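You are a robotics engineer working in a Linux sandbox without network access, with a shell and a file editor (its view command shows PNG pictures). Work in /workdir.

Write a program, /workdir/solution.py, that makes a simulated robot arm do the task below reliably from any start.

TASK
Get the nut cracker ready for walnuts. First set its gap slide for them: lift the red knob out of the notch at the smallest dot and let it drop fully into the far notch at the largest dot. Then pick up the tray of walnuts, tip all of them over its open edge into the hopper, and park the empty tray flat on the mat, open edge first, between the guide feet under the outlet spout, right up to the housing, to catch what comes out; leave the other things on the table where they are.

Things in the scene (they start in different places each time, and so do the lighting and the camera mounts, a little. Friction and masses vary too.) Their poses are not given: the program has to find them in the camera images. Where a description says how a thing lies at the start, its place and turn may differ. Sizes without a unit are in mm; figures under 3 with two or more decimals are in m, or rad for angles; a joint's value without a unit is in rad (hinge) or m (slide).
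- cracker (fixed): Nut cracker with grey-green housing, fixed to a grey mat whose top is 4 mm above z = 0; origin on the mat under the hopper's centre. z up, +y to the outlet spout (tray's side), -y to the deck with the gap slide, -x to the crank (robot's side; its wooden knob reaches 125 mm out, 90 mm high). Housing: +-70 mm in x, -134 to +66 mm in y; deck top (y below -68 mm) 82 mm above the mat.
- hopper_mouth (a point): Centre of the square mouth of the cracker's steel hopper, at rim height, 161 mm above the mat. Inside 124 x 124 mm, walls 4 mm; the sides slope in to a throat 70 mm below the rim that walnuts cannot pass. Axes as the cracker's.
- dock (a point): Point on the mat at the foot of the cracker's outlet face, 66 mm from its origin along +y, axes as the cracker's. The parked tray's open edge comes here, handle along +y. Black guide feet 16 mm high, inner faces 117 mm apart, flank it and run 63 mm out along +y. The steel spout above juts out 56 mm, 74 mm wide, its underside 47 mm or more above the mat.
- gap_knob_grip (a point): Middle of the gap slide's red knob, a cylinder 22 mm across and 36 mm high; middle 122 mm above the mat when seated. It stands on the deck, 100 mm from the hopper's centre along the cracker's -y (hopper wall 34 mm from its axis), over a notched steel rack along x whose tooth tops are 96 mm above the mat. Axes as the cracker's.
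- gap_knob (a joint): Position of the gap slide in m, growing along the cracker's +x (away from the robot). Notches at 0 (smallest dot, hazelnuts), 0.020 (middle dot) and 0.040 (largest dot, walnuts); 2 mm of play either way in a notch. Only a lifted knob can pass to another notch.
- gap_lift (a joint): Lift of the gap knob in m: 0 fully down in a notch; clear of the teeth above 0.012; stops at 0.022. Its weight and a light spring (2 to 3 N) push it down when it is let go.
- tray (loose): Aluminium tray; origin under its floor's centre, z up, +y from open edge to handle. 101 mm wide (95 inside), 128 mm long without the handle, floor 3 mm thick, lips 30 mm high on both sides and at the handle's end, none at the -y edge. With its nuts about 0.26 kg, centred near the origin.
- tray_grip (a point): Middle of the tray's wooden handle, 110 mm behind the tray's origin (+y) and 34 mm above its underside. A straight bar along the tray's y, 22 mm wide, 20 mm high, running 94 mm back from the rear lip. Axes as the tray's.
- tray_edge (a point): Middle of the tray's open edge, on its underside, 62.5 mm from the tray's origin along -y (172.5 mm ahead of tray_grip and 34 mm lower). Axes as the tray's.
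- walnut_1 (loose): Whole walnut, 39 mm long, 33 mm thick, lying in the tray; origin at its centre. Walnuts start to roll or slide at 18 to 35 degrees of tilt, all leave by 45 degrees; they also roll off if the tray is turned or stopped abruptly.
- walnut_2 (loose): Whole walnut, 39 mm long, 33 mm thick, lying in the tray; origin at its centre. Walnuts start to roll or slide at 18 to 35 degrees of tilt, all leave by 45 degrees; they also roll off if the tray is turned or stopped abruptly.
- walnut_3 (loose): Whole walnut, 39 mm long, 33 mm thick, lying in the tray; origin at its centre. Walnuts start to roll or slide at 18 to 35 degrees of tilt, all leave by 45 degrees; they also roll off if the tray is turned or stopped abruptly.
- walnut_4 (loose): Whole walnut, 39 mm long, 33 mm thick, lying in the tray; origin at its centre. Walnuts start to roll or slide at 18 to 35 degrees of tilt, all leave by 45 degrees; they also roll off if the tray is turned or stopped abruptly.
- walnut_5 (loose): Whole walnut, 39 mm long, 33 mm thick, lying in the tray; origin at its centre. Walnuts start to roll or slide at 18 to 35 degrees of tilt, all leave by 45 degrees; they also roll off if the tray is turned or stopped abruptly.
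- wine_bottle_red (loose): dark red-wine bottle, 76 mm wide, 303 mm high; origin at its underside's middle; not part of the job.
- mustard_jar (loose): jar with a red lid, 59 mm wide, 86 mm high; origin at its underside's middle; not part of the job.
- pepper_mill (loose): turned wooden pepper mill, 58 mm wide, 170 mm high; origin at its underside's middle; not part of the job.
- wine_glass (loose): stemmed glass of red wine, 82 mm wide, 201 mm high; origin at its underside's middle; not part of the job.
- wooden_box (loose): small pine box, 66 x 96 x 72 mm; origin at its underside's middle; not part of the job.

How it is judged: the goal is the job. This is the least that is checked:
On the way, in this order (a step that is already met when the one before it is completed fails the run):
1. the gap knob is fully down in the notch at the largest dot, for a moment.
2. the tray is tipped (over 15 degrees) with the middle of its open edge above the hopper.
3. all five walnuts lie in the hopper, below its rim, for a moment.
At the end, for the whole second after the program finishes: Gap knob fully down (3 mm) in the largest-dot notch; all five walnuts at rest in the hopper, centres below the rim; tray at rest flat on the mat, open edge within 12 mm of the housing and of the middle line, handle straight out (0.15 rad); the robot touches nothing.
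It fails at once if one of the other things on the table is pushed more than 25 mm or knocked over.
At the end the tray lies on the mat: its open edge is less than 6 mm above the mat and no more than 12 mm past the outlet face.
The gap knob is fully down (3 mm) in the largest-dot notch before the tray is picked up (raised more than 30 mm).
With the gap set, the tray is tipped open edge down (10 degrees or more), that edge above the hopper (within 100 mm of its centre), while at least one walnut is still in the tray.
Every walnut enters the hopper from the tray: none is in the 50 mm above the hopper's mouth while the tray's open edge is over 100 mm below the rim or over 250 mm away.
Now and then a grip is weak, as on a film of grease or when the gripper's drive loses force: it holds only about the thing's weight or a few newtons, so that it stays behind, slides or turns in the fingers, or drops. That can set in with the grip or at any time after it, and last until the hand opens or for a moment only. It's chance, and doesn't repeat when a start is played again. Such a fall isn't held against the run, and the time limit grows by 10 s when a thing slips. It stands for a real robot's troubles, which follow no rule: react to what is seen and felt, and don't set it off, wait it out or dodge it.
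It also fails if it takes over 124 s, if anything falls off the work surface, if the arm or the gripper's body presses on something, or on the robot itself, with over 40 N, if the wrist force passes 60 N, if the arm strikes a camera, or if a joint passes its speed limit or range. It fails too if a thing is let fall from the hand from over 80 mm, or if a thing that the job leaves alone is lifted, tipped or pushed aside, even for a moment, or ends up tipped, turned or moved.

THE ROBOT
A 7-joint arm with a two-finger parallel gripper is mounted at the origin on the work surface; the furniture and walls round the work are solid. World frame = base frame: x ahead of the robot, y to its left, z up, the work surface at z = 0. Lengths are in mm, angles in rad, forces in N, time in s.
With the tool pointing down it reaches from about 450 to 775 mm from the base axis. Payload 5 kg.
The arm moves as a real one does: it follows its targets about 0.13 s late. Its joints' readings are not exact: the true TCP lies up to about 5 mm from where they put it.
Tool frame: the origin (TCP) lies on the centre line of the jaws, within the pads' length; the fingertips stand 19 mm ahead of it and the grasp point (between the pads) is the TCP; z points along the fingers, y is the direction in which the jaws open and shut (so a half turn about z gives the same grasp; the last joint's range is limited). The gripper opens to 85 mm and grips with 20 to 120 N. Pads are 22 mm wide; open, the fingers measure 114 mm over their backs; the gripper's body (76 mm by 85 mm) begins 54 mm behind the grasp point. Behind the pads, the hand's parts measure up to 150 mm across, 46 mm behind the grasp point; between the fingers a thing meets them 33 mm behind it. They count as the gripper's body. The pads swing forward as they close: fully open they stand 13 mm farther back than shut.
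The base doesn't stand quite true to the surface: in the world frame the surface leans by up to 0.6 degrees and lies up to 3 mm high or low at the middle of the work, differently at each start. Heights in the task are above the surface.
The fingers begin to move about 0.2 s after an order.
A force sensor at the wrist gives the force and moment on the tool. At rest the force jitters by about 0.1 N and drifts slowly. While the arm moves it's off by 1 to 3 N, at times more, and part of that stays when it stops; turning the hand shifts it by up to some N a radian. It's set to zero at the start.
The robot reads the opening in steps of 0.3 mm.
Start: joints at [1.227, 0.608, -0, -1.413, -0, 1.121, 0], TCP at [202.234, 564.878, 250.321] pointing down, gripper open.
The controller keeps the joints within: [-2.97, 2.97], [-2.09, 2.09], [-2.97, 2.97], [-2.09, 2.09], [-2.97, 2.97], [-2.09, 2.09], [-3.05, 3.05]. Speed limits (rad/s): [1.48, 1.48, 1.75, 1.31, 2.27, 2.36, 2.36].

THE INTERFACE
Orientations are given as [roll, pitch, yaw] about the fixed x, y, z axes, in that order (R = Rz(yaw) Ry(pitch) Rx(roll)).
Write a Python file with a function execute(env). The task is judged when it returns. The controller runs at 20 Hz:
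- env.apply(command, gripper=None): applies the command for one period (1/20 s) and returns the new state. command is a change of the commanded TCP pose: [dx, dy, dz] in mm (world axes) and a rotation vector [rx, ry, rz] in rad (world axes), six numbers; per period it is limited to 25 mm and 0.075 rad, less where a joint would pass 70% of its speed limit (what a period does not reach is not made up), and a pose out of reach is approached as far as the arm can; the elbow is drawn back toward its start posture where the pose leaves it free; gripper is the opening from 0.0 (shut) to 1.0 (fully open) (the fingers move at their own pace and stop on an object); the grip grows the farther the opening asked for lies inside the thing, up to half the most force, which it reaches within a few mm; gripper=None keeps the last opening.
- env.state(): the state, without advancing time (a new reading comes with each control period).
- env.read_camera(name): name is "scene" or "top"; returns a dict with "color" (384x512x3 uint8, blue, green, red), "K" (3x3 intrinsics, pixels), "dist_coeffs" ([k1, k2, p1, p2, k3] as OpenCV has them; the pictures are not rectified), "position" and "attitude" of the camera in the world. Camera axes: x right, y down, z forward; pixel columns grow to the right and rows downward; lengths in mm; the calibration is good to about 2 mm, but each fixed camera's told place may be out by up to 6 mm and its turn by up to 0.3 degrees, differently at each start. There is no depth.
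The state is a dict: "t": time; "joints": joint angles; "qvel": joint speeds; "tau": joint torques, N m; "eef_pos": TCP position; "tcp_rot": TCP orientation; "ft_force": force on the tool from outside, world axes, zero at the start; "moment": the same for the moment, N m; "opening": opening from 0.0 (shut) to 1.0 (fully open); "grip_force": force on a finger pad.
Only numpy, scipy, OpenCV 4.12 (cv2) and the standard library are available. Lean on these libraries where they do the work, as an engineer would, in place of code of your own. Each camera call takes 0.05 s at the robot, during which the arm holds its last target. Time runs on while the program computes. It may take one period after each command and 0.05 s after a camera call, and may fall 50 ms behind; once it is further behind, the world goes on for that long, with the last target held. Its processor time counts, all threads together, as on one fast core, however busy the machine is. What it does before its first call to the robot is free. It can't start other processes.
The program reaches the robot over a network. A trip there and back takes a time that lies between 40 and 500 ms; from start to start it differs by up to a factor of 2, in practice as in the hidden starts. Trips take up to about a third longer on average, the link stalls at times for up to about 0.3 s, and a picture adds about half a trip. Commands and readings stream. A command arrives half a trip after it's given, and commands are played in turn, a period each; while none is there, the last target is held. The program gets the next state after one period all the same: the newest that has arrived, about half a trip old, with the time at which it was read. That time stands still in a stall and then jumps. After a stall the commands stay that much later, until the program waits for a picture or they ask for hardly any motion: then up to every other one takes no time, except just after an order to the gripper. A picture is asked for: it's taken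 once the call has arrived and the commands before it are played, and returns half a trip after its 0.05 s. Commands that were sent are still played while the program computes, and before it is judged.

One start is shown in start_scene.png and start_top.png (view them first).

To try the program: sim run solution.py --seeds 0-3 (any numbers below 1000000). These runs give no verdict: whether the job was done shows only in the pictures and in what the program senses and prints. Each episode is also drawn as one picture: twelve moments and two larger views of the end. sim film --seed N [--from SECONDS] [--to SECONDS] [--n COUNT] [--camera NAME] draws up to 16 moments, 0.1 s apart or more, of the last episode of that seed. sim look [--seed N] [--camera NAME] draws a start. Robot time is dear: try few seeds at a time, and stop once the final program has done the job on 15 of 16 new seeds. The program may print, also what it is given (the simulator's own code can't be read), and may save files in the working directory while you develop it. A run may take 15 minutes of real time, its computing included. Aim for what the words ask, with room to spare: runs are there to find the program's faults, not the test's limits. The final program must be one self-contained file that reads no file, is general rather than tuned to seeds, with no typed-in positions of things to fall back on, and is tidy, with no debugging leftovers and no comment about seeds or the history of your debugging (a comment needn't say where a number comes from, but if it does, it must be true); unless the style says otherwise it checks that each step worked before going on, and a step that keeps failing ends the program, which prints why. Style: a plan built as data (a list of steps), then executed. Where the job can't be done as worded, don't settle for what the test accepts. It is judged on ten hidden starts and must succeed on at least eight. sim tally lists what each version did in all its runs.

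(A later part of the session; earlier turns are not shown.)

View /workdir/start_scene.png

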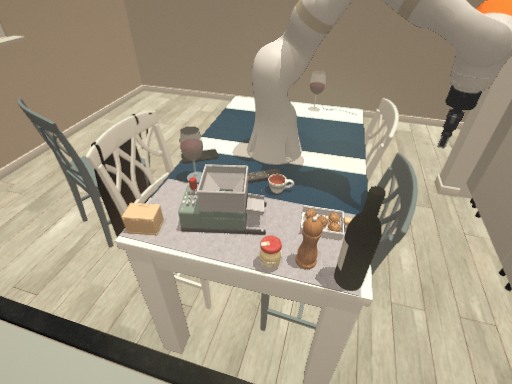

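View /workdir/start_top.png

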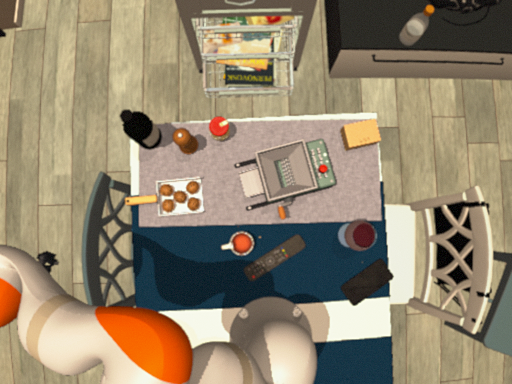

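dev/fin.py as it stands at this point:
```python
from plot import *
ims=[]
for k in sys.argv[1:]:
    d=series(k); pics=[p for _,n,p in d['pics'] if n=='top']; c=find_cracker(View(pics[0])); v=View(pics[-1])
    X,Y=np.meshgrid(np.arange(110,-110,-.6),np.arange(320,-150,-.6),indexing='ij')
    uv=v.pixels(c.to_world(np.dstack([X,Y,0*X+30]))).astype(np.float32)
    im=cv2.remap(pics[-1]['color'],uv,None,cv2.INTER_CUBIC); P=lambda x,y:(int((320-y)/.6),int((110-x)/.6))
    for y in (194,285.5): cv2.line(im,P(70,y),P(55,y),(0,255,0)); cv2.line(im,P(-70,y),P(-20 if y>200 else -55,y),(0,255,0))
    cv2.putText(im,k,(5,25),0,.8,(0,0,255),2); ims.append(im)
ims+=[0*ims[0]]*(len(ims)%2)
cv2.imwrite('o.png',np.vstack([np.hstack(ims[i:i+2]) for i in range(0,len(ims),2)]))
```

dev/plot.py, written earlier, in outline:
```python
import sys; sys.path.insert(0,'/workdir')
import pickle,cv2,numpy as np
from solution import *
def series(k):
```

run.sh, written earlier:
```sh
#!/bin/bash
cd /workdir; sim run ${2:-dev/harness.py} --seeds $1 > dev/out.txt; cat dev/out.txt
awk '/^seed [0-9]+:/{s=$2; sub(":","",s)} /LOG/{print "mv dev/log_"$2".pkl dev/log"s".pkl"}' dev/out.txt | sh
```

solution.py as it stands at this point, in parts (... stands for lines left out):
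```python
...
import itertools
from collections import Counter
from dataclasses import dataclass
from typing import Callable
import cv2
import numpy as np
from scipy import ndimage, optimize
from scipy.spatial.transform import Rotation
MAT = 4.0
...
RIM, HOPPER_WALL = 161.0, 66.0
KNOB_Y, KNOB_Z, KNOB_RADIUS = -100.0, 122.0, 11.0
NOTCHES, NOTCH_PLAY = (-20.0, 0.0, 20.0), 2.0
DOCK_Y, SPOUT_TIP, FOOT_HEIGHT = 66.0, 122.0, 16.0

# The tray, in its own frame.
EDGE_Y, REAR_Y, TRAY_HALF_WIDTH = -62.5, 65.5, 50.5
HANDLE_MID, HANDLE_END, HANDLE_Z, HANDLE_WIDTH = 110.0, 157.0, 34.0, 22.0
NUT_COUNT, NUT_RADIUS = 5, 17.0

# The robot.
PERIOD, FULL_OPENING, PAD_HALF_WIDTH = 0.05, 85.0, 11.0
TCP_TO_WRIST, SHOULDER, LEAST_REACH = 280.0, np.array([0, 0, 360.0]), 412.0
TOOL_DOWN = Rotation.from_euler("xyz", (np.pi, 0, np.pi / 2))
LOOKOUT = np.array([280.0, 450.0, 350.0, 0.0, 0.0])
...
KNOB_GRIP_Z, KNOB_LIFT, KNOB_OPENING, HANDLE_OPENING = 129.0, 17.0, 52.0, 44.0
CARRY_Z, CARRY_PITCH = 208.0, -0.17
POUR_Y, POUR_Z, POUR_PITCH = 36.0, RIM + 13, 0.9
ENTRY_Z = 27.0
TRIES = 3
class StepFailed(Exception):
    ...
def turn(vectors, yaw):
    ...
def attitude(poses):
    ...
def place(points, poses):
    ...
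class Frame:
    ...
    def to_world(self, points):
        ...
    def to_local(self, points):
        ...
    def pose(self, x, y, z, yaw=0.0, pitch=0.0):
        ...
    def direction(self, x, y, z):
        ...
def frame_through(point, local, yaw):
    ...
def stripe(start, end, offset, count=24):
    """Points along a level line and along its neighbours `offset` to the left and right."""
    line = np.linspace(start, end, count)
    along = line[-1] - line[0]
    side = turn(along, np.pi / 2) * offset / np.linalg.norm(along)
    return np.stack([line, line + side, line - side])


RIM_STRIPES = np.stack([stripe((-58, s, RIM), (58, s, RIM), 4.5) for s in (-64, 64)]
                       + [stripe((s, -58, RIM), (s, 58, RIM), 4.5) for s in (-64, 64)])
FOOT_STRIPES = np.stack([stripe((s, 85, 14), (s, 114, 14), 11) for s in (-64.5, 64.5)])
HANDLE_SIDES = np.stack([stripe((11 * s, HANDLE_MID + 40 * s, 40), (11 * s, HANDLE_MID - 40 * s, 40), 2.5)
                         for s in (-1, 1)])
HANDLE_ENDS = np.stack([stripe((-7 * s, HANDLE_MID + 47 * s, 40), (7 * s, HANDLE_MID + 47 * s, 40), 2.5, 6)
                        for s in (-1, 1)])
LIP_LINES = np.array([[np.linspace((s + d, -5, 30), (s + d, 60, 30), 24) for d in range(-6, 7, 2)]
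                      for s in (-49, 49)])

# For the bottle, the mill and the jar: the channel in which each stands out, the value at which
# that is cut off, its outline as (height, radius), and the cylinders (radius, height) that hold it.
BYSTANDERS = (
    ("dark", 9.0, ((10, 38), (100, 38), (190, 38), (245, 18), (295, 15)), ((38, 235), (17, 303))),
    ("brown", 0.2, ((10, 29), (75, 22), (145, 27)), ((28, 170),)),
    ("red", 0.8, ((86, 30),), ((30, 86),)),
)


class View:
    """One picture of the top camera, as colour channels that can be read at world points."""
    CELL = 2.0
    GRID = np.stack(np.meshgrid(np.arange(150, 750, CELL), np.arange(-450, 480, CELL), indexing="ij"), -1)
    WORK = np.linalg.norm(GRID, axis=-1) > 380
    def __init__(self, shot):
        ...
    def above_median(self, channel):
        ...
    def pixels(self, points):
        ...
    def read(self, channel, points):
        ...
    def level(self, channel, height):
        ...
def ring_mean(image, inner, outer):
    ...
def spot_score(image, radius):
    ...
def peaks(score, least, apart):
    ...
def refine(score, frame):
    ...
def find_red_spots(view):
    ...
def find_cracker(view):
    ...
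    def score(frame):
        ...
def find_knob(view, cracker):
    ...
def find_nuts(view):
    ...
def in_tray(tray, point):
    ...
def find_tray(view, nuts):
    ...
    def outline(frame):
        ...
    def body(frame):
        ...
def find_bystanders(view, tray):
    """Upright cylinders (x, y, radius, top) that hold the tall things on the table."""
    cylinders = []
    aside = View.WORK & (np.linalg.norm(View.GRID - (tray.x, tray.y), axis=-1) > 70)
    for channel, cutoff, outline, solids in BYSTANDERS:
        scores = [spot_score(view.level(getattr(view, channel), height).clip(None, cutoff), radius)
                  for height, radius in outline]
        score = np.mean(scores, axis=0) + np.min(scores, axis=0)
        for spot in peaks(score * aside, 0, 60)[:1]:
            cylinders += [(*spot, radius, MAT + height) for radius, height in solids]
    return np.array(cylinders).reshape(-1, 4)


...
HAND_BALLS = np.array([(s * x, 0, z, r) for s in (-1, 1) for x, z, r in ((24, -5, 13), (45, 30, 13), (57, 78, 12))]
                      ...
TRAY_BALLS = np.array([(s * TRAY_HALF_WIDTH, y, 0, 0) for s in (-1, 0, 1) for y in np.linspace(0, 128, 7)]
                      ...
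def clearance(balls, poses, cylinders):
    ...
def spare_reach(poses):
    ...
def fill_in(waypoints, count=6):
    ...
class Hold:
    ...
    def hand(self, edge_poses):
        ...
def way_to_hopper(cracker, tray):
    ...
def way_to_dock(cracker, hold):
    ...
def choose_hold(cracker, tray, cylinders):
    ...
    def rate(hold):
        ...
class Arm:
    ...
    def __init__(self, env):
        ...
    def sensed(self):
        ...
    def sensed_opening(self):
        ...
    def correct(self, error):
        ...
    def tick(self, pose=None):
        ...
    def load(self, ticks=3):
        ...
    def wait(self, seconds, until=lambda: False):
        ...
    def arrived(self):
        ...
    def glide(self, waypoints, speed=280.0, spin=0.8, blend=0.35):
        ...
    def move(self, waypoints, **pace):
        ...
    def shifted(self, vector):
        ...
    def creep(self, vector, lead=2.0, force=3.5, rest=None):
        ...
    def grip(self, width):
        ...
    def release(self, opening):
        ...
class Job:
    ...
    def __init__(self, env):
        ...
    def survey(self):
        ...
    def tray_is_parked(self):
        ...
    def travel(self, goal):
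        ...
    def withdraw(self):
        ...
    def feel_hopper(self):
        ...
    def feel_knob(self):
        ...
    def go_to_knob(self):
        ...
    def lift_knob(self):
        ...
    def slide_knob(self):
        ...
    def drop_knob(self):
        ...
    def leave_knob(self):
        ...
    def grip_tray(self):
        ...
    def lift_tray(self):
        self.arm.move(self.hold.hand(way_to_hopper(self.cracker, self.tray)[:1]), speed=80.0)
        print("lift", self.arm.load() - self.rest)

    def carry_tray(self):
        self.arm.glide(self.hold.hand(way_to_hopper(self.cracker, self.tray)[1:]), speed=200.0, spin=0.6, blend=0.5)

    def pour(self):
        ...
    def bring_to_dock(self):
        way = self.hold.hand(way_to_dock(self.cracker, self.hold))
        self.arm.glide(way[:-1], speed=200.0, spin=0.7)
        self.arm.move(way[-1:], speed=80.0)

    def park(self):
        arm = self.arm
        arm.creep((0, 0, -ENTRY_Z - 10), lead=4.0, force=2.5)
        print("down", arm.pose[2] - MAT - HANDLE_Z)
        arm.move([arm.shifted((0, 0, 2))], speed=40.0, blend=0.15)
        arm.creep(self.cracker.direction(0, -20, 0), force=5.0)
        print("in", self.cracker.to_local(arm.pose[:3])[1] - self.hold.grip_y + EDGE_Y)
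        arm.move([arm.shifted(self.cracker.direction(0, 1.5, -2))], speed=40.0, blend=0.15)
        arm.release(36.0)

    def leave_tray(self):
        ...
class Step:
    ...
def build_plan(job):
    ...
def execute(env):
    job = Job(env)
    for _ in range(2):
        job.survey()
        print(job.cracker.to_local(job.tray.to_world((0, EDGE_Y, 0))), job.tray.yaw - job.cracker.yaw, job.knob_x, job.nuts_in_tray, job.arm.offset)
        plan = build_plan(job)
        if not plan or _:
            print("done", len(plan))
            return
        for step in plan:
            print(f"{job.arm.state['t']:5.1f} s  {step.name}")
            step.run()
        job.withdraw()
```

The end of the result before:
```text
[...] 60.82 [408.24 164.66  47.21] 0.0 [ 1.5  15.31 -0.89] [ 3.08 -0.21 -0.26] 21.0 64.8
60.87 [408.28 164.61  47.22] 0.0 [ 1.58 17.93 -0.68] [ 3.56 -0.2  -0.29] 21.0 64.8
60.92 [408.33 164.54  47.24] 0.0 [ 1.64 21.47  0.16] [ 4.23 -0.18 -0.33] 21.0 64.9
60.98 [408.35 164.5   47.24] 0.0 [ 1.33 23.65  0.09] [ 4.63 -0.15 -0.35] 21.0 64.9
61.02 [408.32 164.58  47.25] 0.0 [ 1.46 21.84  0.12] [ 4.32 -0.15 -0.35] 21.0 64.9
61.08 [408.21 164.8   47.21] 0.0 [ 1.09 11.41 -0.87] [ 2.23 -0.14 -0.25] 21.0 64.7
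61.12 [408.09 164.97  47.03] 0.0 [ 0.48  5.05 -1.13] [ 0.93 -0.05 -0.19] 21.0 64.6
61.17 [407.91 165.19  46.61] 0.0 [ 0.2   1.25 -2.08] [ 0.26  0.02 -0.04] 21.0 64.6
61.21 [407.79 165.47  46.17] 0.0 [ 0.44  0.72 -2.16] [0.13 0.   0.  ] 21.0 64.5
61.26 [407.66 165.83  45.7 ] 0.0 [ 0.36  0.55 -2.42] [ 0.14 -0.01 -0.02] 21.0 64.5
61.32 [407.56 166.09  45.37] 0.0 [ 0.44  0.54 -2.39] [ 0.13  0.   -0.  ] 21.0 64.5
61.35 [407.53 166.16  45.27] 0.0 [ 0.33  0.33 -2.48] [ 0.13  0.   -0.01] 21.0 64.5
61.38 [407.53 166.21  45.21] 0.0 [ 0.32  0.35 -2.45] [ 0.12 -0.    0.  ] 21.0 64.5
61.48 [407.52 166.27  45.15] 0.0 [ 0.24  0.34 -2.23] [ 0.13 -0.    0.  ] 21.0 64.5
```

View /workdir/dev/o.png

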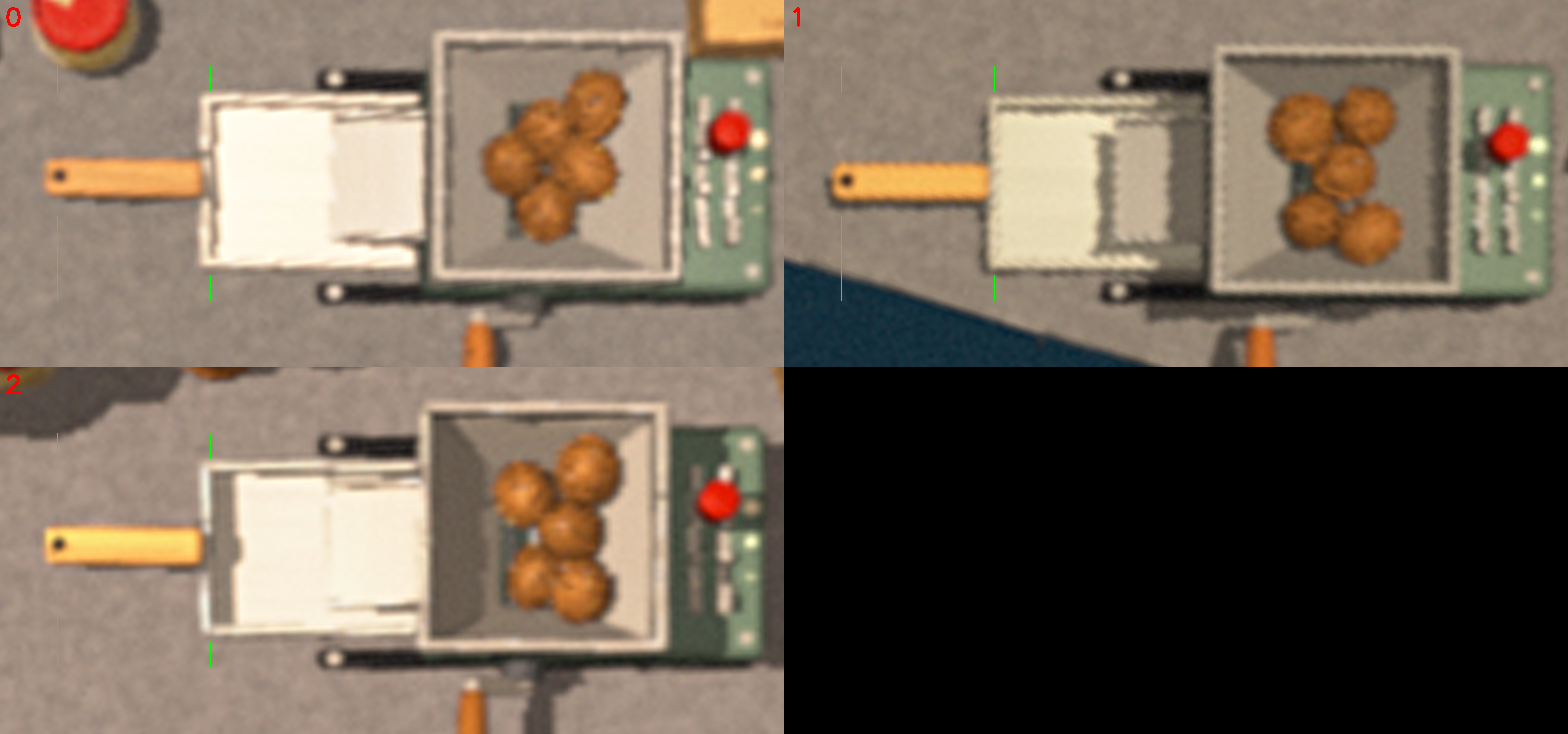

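```bash
cd /workdir; python3 - <<'E'
s=open('solution.py').read()
s=s.replace('''    ("dark", 9.0, ((10, 38), (100, 38), (190, 38), (245, 18), (295, 15)), ((38, 235), (17, 303))),
    ("brown", 0.2, ((10, 29), (75, 22), (145, 27)), ((28, 170),)),
    ("red", 0.8, ((86, 30),), ((30, 86),)),
''','''    ("dark", np.inf, ((10, 38), (100, 38), (190, 38), (245, 18), (295, 15)), ((38, 235), (17, 303))),
    ("red", 0.8, ((86, 30),), ((30, 86),)),
    ("brown", 0.2, ((10, 29), (75, 22), (145, 27)), ((28, 170),)),
''').replace("the bottle, the mill and the jar","the bottle, the jar and the mill")
s=s.replace('''for radius, height in solids]
''','''for radius, height in solids]
            aside &= np.linalg.norm(View.GRID - spot, axis=-1) > 50
''')
s=s.replace("HANDLE_MID, HANDLE_END, HANDLE_Z, HANDLE_WIDTH = 110.0, 157.0,","HANDLE_MID, HANDLE_END, HANDLE_Z, HANDLE_WIDTH = 112.5, 159.5,")
s=s.replace('''        self.arm.glide(way[:-1], speed=200.0, spin=0.7)
''','''        self.arm.move(way[:2], speed=200.0, spin=0.7)
        self.env.read_camera("scene"); self.env.read_camera("top")
        self.arm.glide(way[2:-1], speed=200.0, spin=0.7)
''').replace('''        print("lift", self.arm.load() - self.rest)
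''','''        print("lift", (self.arm.load() - self.rest).round(2))
''').replace('''        self.arm.glide(self.hold.hand(way_to_hopper(self.cracker, self.tray)[1:]), speed=200.0, spin=0.6, blend=0.5)
''','''        self.arm.move(self.hold.hand(way_to_hopper(self.cracker, self.tray)[1:]), speed=200.0, spin=0.6, blend=0.5)
        self.env.read_camera("scene")
''').replace('''    job = Job(env)
''','''    job = Job(env)
    env.read_camera("scene")
''').replace('''        arm.move([arm.shifted((0, 0, 2))], speed=40.0, blend=0.15)
''','''        left = arm.pose[2] - MAT - HANDLE_Z - 1
        if left > 1:
            print("flat", arm.creep((0, 0, -left), lead=2.5, force=16.0), arm.pose[2] - MAT - HANDLE_Z)
        arm.move([arm.shifted((0, 0, 4))], speed=40.0, blend=0.15)
''').replace("direction(0, 1.5, -2)","direction(0, 0.7, -2)")
open('solution.py','w').write(s)
E
cd dev; python3 t3.py | awk '{print $1,$7,$8,$9,$10,$11,$12,$13}' | sed -n '2,$p' | paste - - - ; ./run.sh 3-10 | grep -v " s  "
```

```text
0 [606 344 614 140 598 240] [90,	1 [600 352 606 138 594 252] [90,	2 [608 344 612 254 604 132] [90,
3 [602 340 606 228 598 104] [90,	4 [598 346 598 236 594 132] [90,	5 [600 344 608 76 466 302] [90,
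6 [604 350 612 78 606 260] [90,	7 [604 346 612 102 594 250] [84,	8 [604 344 600 226 598 106] [104,
9 [614 348 616 160 604 232] [90,	10 [606 342 606 228 602 130] [90,	11 [592 342 596 242 594 108] [90,
12 [600 352 602 234 600 152] [90,	13 [606 344 616 156 602 244] [90,	14 [598 352 600 234 598 118] [90,
15 [604 344 608 142 590 236] [104,	16 [602 344 608 94 560 198] [104,	17 [592 346 602 108 586 264] [90,
18 [600 346 608 88 598 238] [90,	19 [604 352 612 90 602 248] [84,	20 [596 340 604 226 598 76] [90,
21 [612 358 598 116 574 2] [90,	22 [602 348 604 238 598 88] [90,	23 [606 338 612 92 568 236] [90,
24 [594 354 596 246 594 82] [90,	25 [596 340 602 76 590 218] [90,	26 [596 352 596 234 594 126] [90,
27 [602 342 602 262 602 78] [84,	28 [604 356 608 164 590 232] [90,	29 [596 346 470 302 594 76] [90,
30 [588 336 594 236 594 144] [90,	31 [610 348 614 230 608 74] [90,	32 [604 356 608 266 602 108] [90,
33 [602 348 602 248 598 94] [90,	34 [596 340 598 230 612 148] [90,	35 [600 348 600 230 598 102] [90,
36 [594 342 604 102 566 196] [90,	37 [604 346 602 238 604 138] [90,	38 [604 354 614 120 610 266] [84,
39 [602 342 608 222 602 90] [84,	40 [592 334 486 302 590 66] [90,	41 [596 352 602 230 610 110] [90,
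42 [602 342 604 242 602 82] [90,	43 [600 348 568 236 600 152] [90,	44 [606 348 578 122 602 238] [104,
45 [608 344 616 94 602 238] [90,	46 [604 344 610 98 574 198] [90,	47 [608 352 610 274 602 156] [90,
48 [602 344 610 100 580 248] [104,	49 [606 338 602 258 602 144] [90,	50 [594 342 588 142 588 244] [90,
51 [598 350 606 82 592 258] [84,	52 [600 340 602 234 600 108] [90,	53 [596 336 608 120 596 248] [90,
54 [606 336 584 182 626 92] [90,	55 [598 344 600 240 594 128] [104,	56 [606 336 610 146 602 220] [104,
57 [608 340 610 90 594 246] [90,	58 [600 336 608 152 596 254] [90,	59 [602 344 604 94 588 258] [90,
seed 3: ran (65.97 s, 1.51 s of it while the program computed)
  peaks (forces smoothed over 0.04 s; joint_speed as a share of its limit): {'wrist_N': 21.13, 'joint_speed': 0.51}
  printed:
    LOG bc826a
    [ 47.46557168 303.36657119   0.        ] 0.09256164086255464 -20.0 5 [0. 0. 0.]
    Hold(grip_y=90, lean=-0.2, entry_yaw=0, parked_yaw=0) 84.03748042918616
    lift [-0.19 -0.08 -2.64  0.29  0.06 -0.  ]
    down 5.7784713728014125
    flat False 1.0
    in 65.20968307565113
    [ 1.33024675 67.11913445  0.        ] -0.001999448663169534 20.0 0 [3.66034197 6.65348608 0.        ]
    done 0
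seed 4: ran (72.19 s, 1.41 s of it while the program computed)
  peaks (forces smoothed over 0.04 s; joint_speed as a share of its limit): {'wrist_N': 26.85, 'joint_speed': 0.53}
  printed:
    LOG 37dae6
    [-36.87455869 184.35256566   0.        ] -0.020230813157846805 -20.0 5 [0. 0. 0.]
    Hold(grip_y=90, lean=0, entry_yaw=0, parked_yaw=0) 37.367238918496504
    lift [-0.47  0.22 -3.37  0.2   0.   -0.  ]
    down 7.515522919632609
    flat False 1.0
    in 64.86578485694523
    [-0.73506473 66.05665824  0.        ] -0.014984461179455053 20.0 0 [8.60322858 0.79825875 0.        ]
    done 0
seed 5: ran (78.35 s, 1.33 s of it while the program computed)
  peaks (forces smoothed over 0.04 s; joint_speed as a share of its limit): {'wrist_N': 22.78, 'joint_speed': 0.55}
  printed:
    LOG 9e9cfc
    [ -9.07544407 227.78614687   0.        ] -0.7805803600613508 -20.0 5 [0. 0. 0.]
    Hold(grip_y=90, lean=0, entry_yaw=0, parked_yaw=0) 40.94357710539026
    lift [ 0.31  0.13 -2.44  0.12 -0.13 -0.01]
    down 3.6246588091795786
    flat False 1.0
    in 67.93683988253102
    [-2.93943692 67.99436009  0.        ] -0.030655769320792597 20.0 0 [5.82491157 0.31857671 0.        ]
    done 0
seed 6: ran (76.41 s, 1.12 s of it while the program computed)
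  peaks (forces smoothed over 0.04 s; joint_speed as a share of its limit): {'wrist_N': 25.01, 'joint_speed': 0.53}
  printed:
    LOG d67fd4
    [ 40.04325466 229.56545155   0.        ] -0.008043390380721868 -20.0 5 [0. 0. 0.]
    Hold(grip_y=90, lean=0, entry_yaw=0, parked_yaw=0) 59.55600972044698
    lift [ 0.28 -0.11 -3.26  0.2   0.01  0.  ]
    down 19.733440749924704
    flat False 1.0
    in 67.07870898360187
    [ 0.17020798 68.36109694  0.        ] 0.005083808191667469 20.0 0 [0.21931218 5.04835227 0.        ]
    done 0
seed 7: ran (61.28 s, 1.18 s of it while the program computed)
  peaks (forces smoothed over 0.04 s; joint_speed as a share of its limit): {'wrist_N': 20.68, 'joint_speed': 0.56}
  printed:
    LOG 1e1ae1
    [-20.28293079 176.41342554   0.        ] 0.33067533170680496 -20.0 5 [0. 0. 0.]
    Hold(grip_y=84, lean=0.1, entry_yaw=0, parked_yaw=0) 25.222158488966514
    lift [-0.17 -0.2  -2.9   0.11  0.03 -0.  ]
    down 3.6370721389668788
    flat False 1.1370721389668788
    in 66.55786202479885
    [ 0.2881017  68.51660734  0.        ] -0.008088206279404982 20.0 0 [1.62563908 1.39437533 0.        ]
    done 0
seed 8: ran (71.98 s, 1.13 s of it while the program computed)
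  peaks (forces smoothed over 0.04 s; joint_speed as a share of its limit): {'wrist_N': 23.77, 'joint_speed': 0.53}
  printed:
    LOG a249fa
    [ 42.94751722 157.65052808   0.        ] -0.22914172502390284 -20.0 5 [0. 0. 0.]
    Hold(grip_y=104, lean=-0.1, entry_yaw=0, parked_yaw=0) 48.573198565807644
    lift [-0.24 -0.22 -2.77  0.26 -0.    0.  ]
    down 9.64193810866184
    flat False 1.0
    in 64.62115740989452
    [ 0.70464117 67.30119476  0.        ] -0.0037211882096845617 20.0 0 [3.6380551  4.13352912 0.        ]
    done 0
seed 9: ran (69.37 s, 1.18 s of it while the program computed)
  peaks (forces smoothed over 0.04 s; joint_speed as a share of its limit): {'wrist_N': 22.76, 'joint_speed': 0.54}
  printed:
    LOG 913193
    [ 57.56776858 187.71066796   0.        ] 0.5819817756020637 -20.0 5 [0. 0. 0.]
    Hold(grip_y=90, lean=0, entry_yaw=0, parked_yaw=0) 50.26497667109658
    lift [-0.11 -0.06 -2.03  0.14  0.07 -0.  ]
    down 5.004713605319623
    flat False 1.0
    in 64.86664772999322
    [-0.16938025 66.78499222  0.        ] -0.004954699755125039 20.0 0 [-4.40514503 -0.29341621  0.        ]
    done 0
seed 10: ran (64.43 s, 1.17 s of it while the program computed)
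  peaks (forces smoothed over 0.04 s; joint_speed as a share of its limit): {'wrist_N': 23.53, 'joint_speed': 0.52}
  printed:
    LOG eedf94
    [130.38093291 273.21909053   0.        ] 0.7428779010543659 -20.0 5 [0. 0. 0.]
    Hold(grip_y=90, lean=0, entry_yaw=0, parked_yaw=0) 34.60805199863435
    lift [ 0.04 -0.05 -2.73  0.1   0.14 -0.01]
    down 4.983571907468445
    flat False 1.0
    in 64.21600162638134
    [ 2.27903588 68.00509771  0.        ] 7.665800610912044e-05 20.0 0 [ 3.20106874 -0.54428304  0.        ]
    done 0
seed 3 drawn, picture: /workdir/pics/film_72_3.png
seed 4 drawn, picture: /workdir/pics/film_72_4.png
seed 5 drawn, picture: /workdir/pics/film_72_5.png
seed 6 drawn, picture: /workdir/pics/film_72_6.png
seed 7 drawn, picture: /workdir/pics/film_72_7.png
seed 8 drawn, picture: /workdir/pics/film_72_8.png
seed 9 drawn, picture: /workdir/pics/film_72_9.png
seed 10 drawn, picture: /workdir/pics/film_72_10.png
8 run
```

```bash
cd /workdir/dev; python3 fin.py 3 4 5 6 7 8 9 10; cp o.png o1.png; python3 - <<'E'
from plot import *
rows=[]
for k in range(3,11):
    d=series(k); P=d['pics']; z=lambda p,a,b:cv2.resize(p[2]['color'][a:a+130,b:b+190],None,fx=2.4,fy=2.4,interpolation=cv2.INTER_CUBIC)
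    rows.append(np.hstack([z(P[2],105,160),z(P[3],105,160),z(P[4],105,130)]))
cv2.imwrite('o0.png',np.vstack(rows[:6]))
E
python3 plot.py 6 8
```

View /workdir/dev/o1.png

View /workdir/dev/o0.png

View /workdir/dev/o.png

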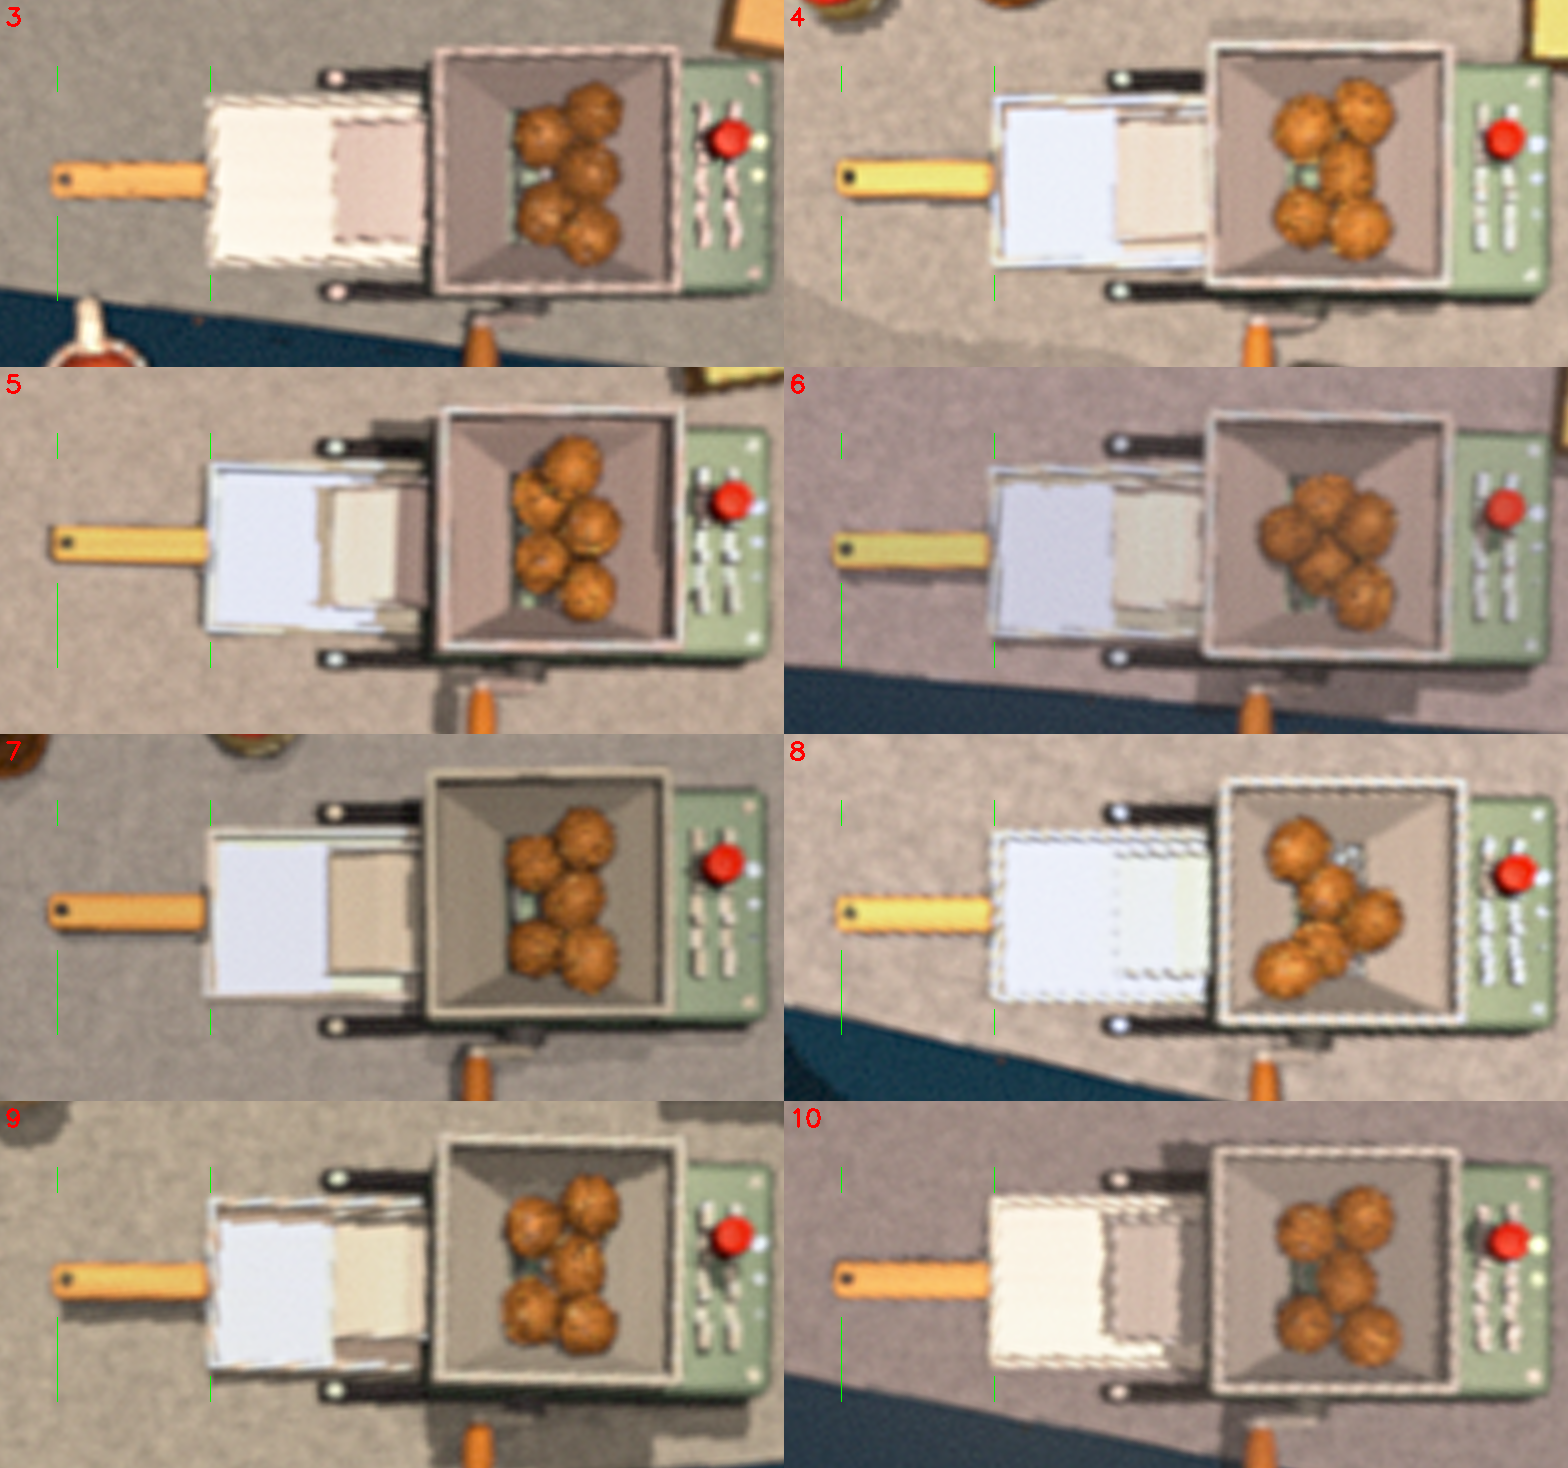

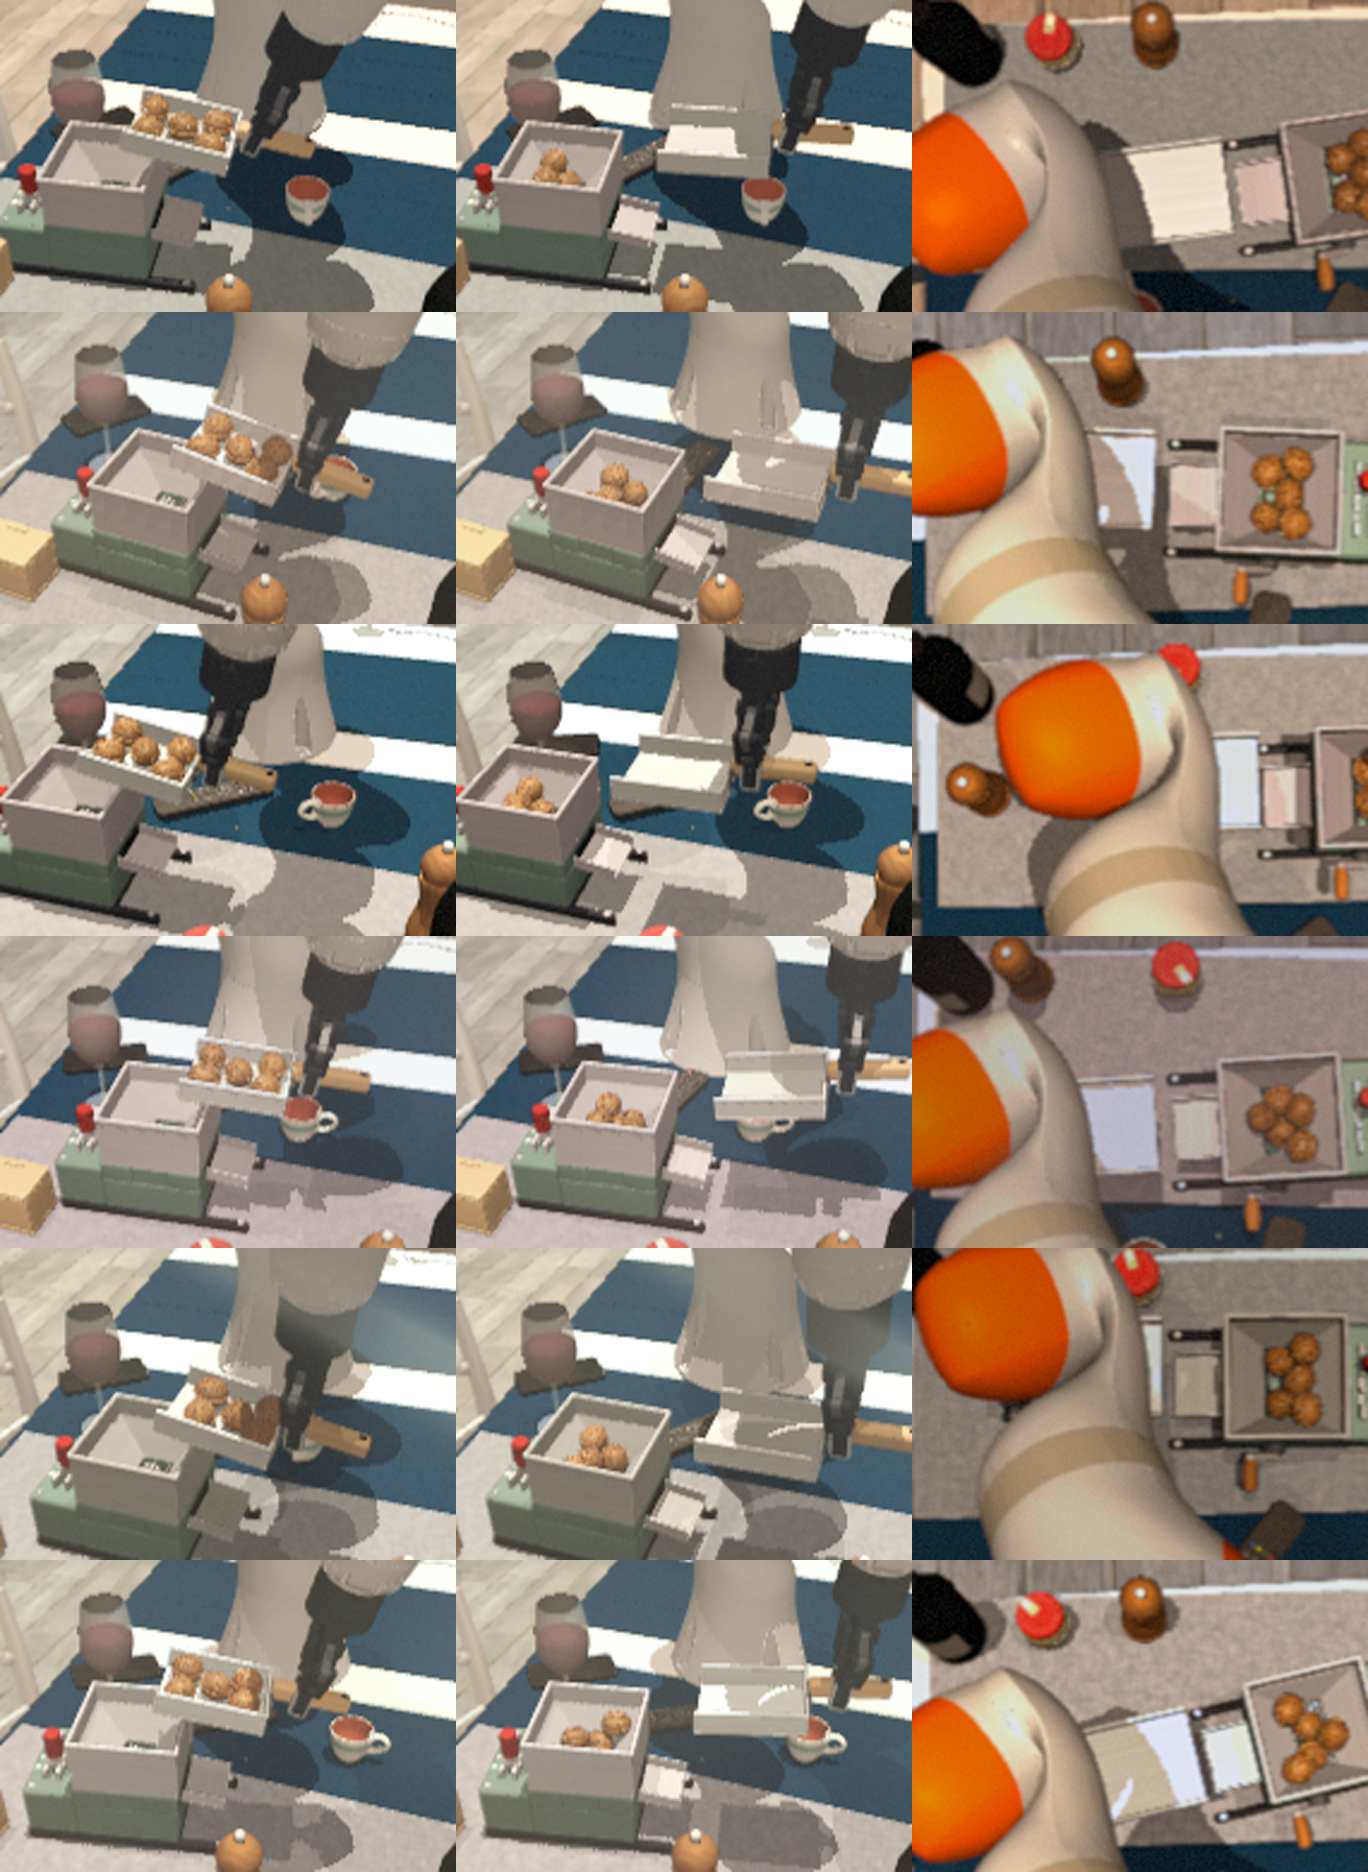

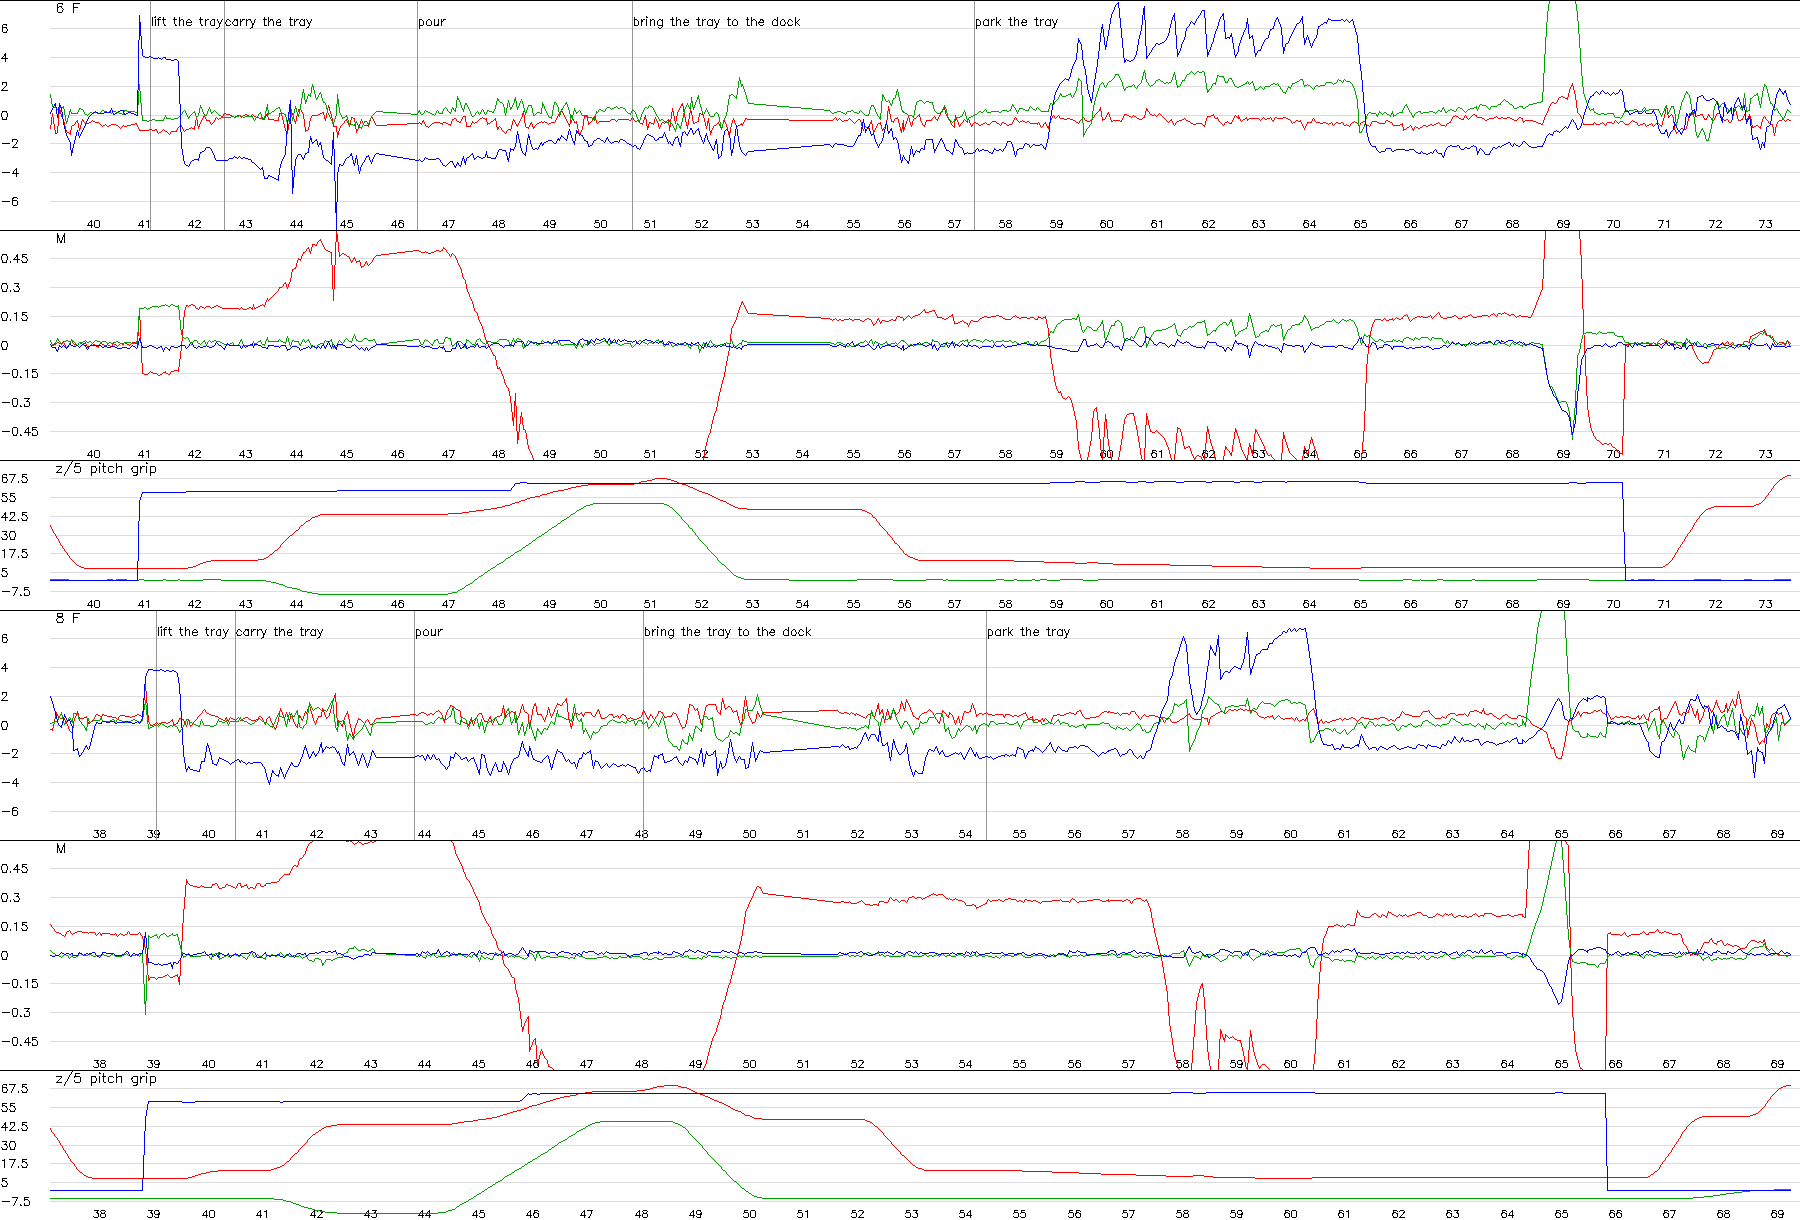

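```bash
cd /workdir/dev; python3 - <<'E'
from plot import *
np.set_printoptions(precision=3,suppress=True,linewidth=200)
for k in range(11):
    d=series(k); ix=lambda s:[i for i,m in d['msgs'] if s in m][0]
    a,b=ix('carry the tray'),ix('  pour'); p=d['yp'][:,1]; M=d['M'][:,0]
    r=M[a:b]-M[a-3:a].mean()+1.5*(np.sin(p[a:b])-np.sin(p[a-1]))
    r=ndimage.median_filter(r,5)
    s,e=ix('slide the knob'),ix('drop the knob'); Fx=d['F'][s:e,0]
    f,g=ix('feel for the knob'),ix('lift the knob')
    h=ix('grip the tray')
    print(k,'carry resid',r.min().round(3),r.max().round(3),r[-1].round(3),'slide Fx',(Fx-Fx[0]).min().round(1),(Fx-Fx[0]).max().round(1),'feel peak',np.abs(d['F'][f:g+15,0]).max().round(1),'drop peak',np.abs(d['F'][e:h,0]).max().round(1),'gf min',d['gf'][a:ix('park')].min().round(),'op',d['op'][a:ix('park')].min().round(1), 'lift Fz',(d['F'][s,2]-d['F'][g-20,2]).round(1))
    if k in (3,4):
        c=find_cracker(View([p for _,n,p in d['pics'] if n=='top'][0]))
        i=e+np.argmax(d['F'][e:h,0]>3)
        print(np.c_[c.to_local(d['p'][i-8:i+14])[:,0],d['F'][i-8:i+14,0],d['op'][i-8:i+14]].T.round(1))
E
python3 plot.py 4:10:36
```

View /workdir/dev/o.png

```text
Traceback (most recent call last):
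  File "<stdin>", line 11, in <module>
ValueError: zero-size array to reduction operation minimum which has no identity
```

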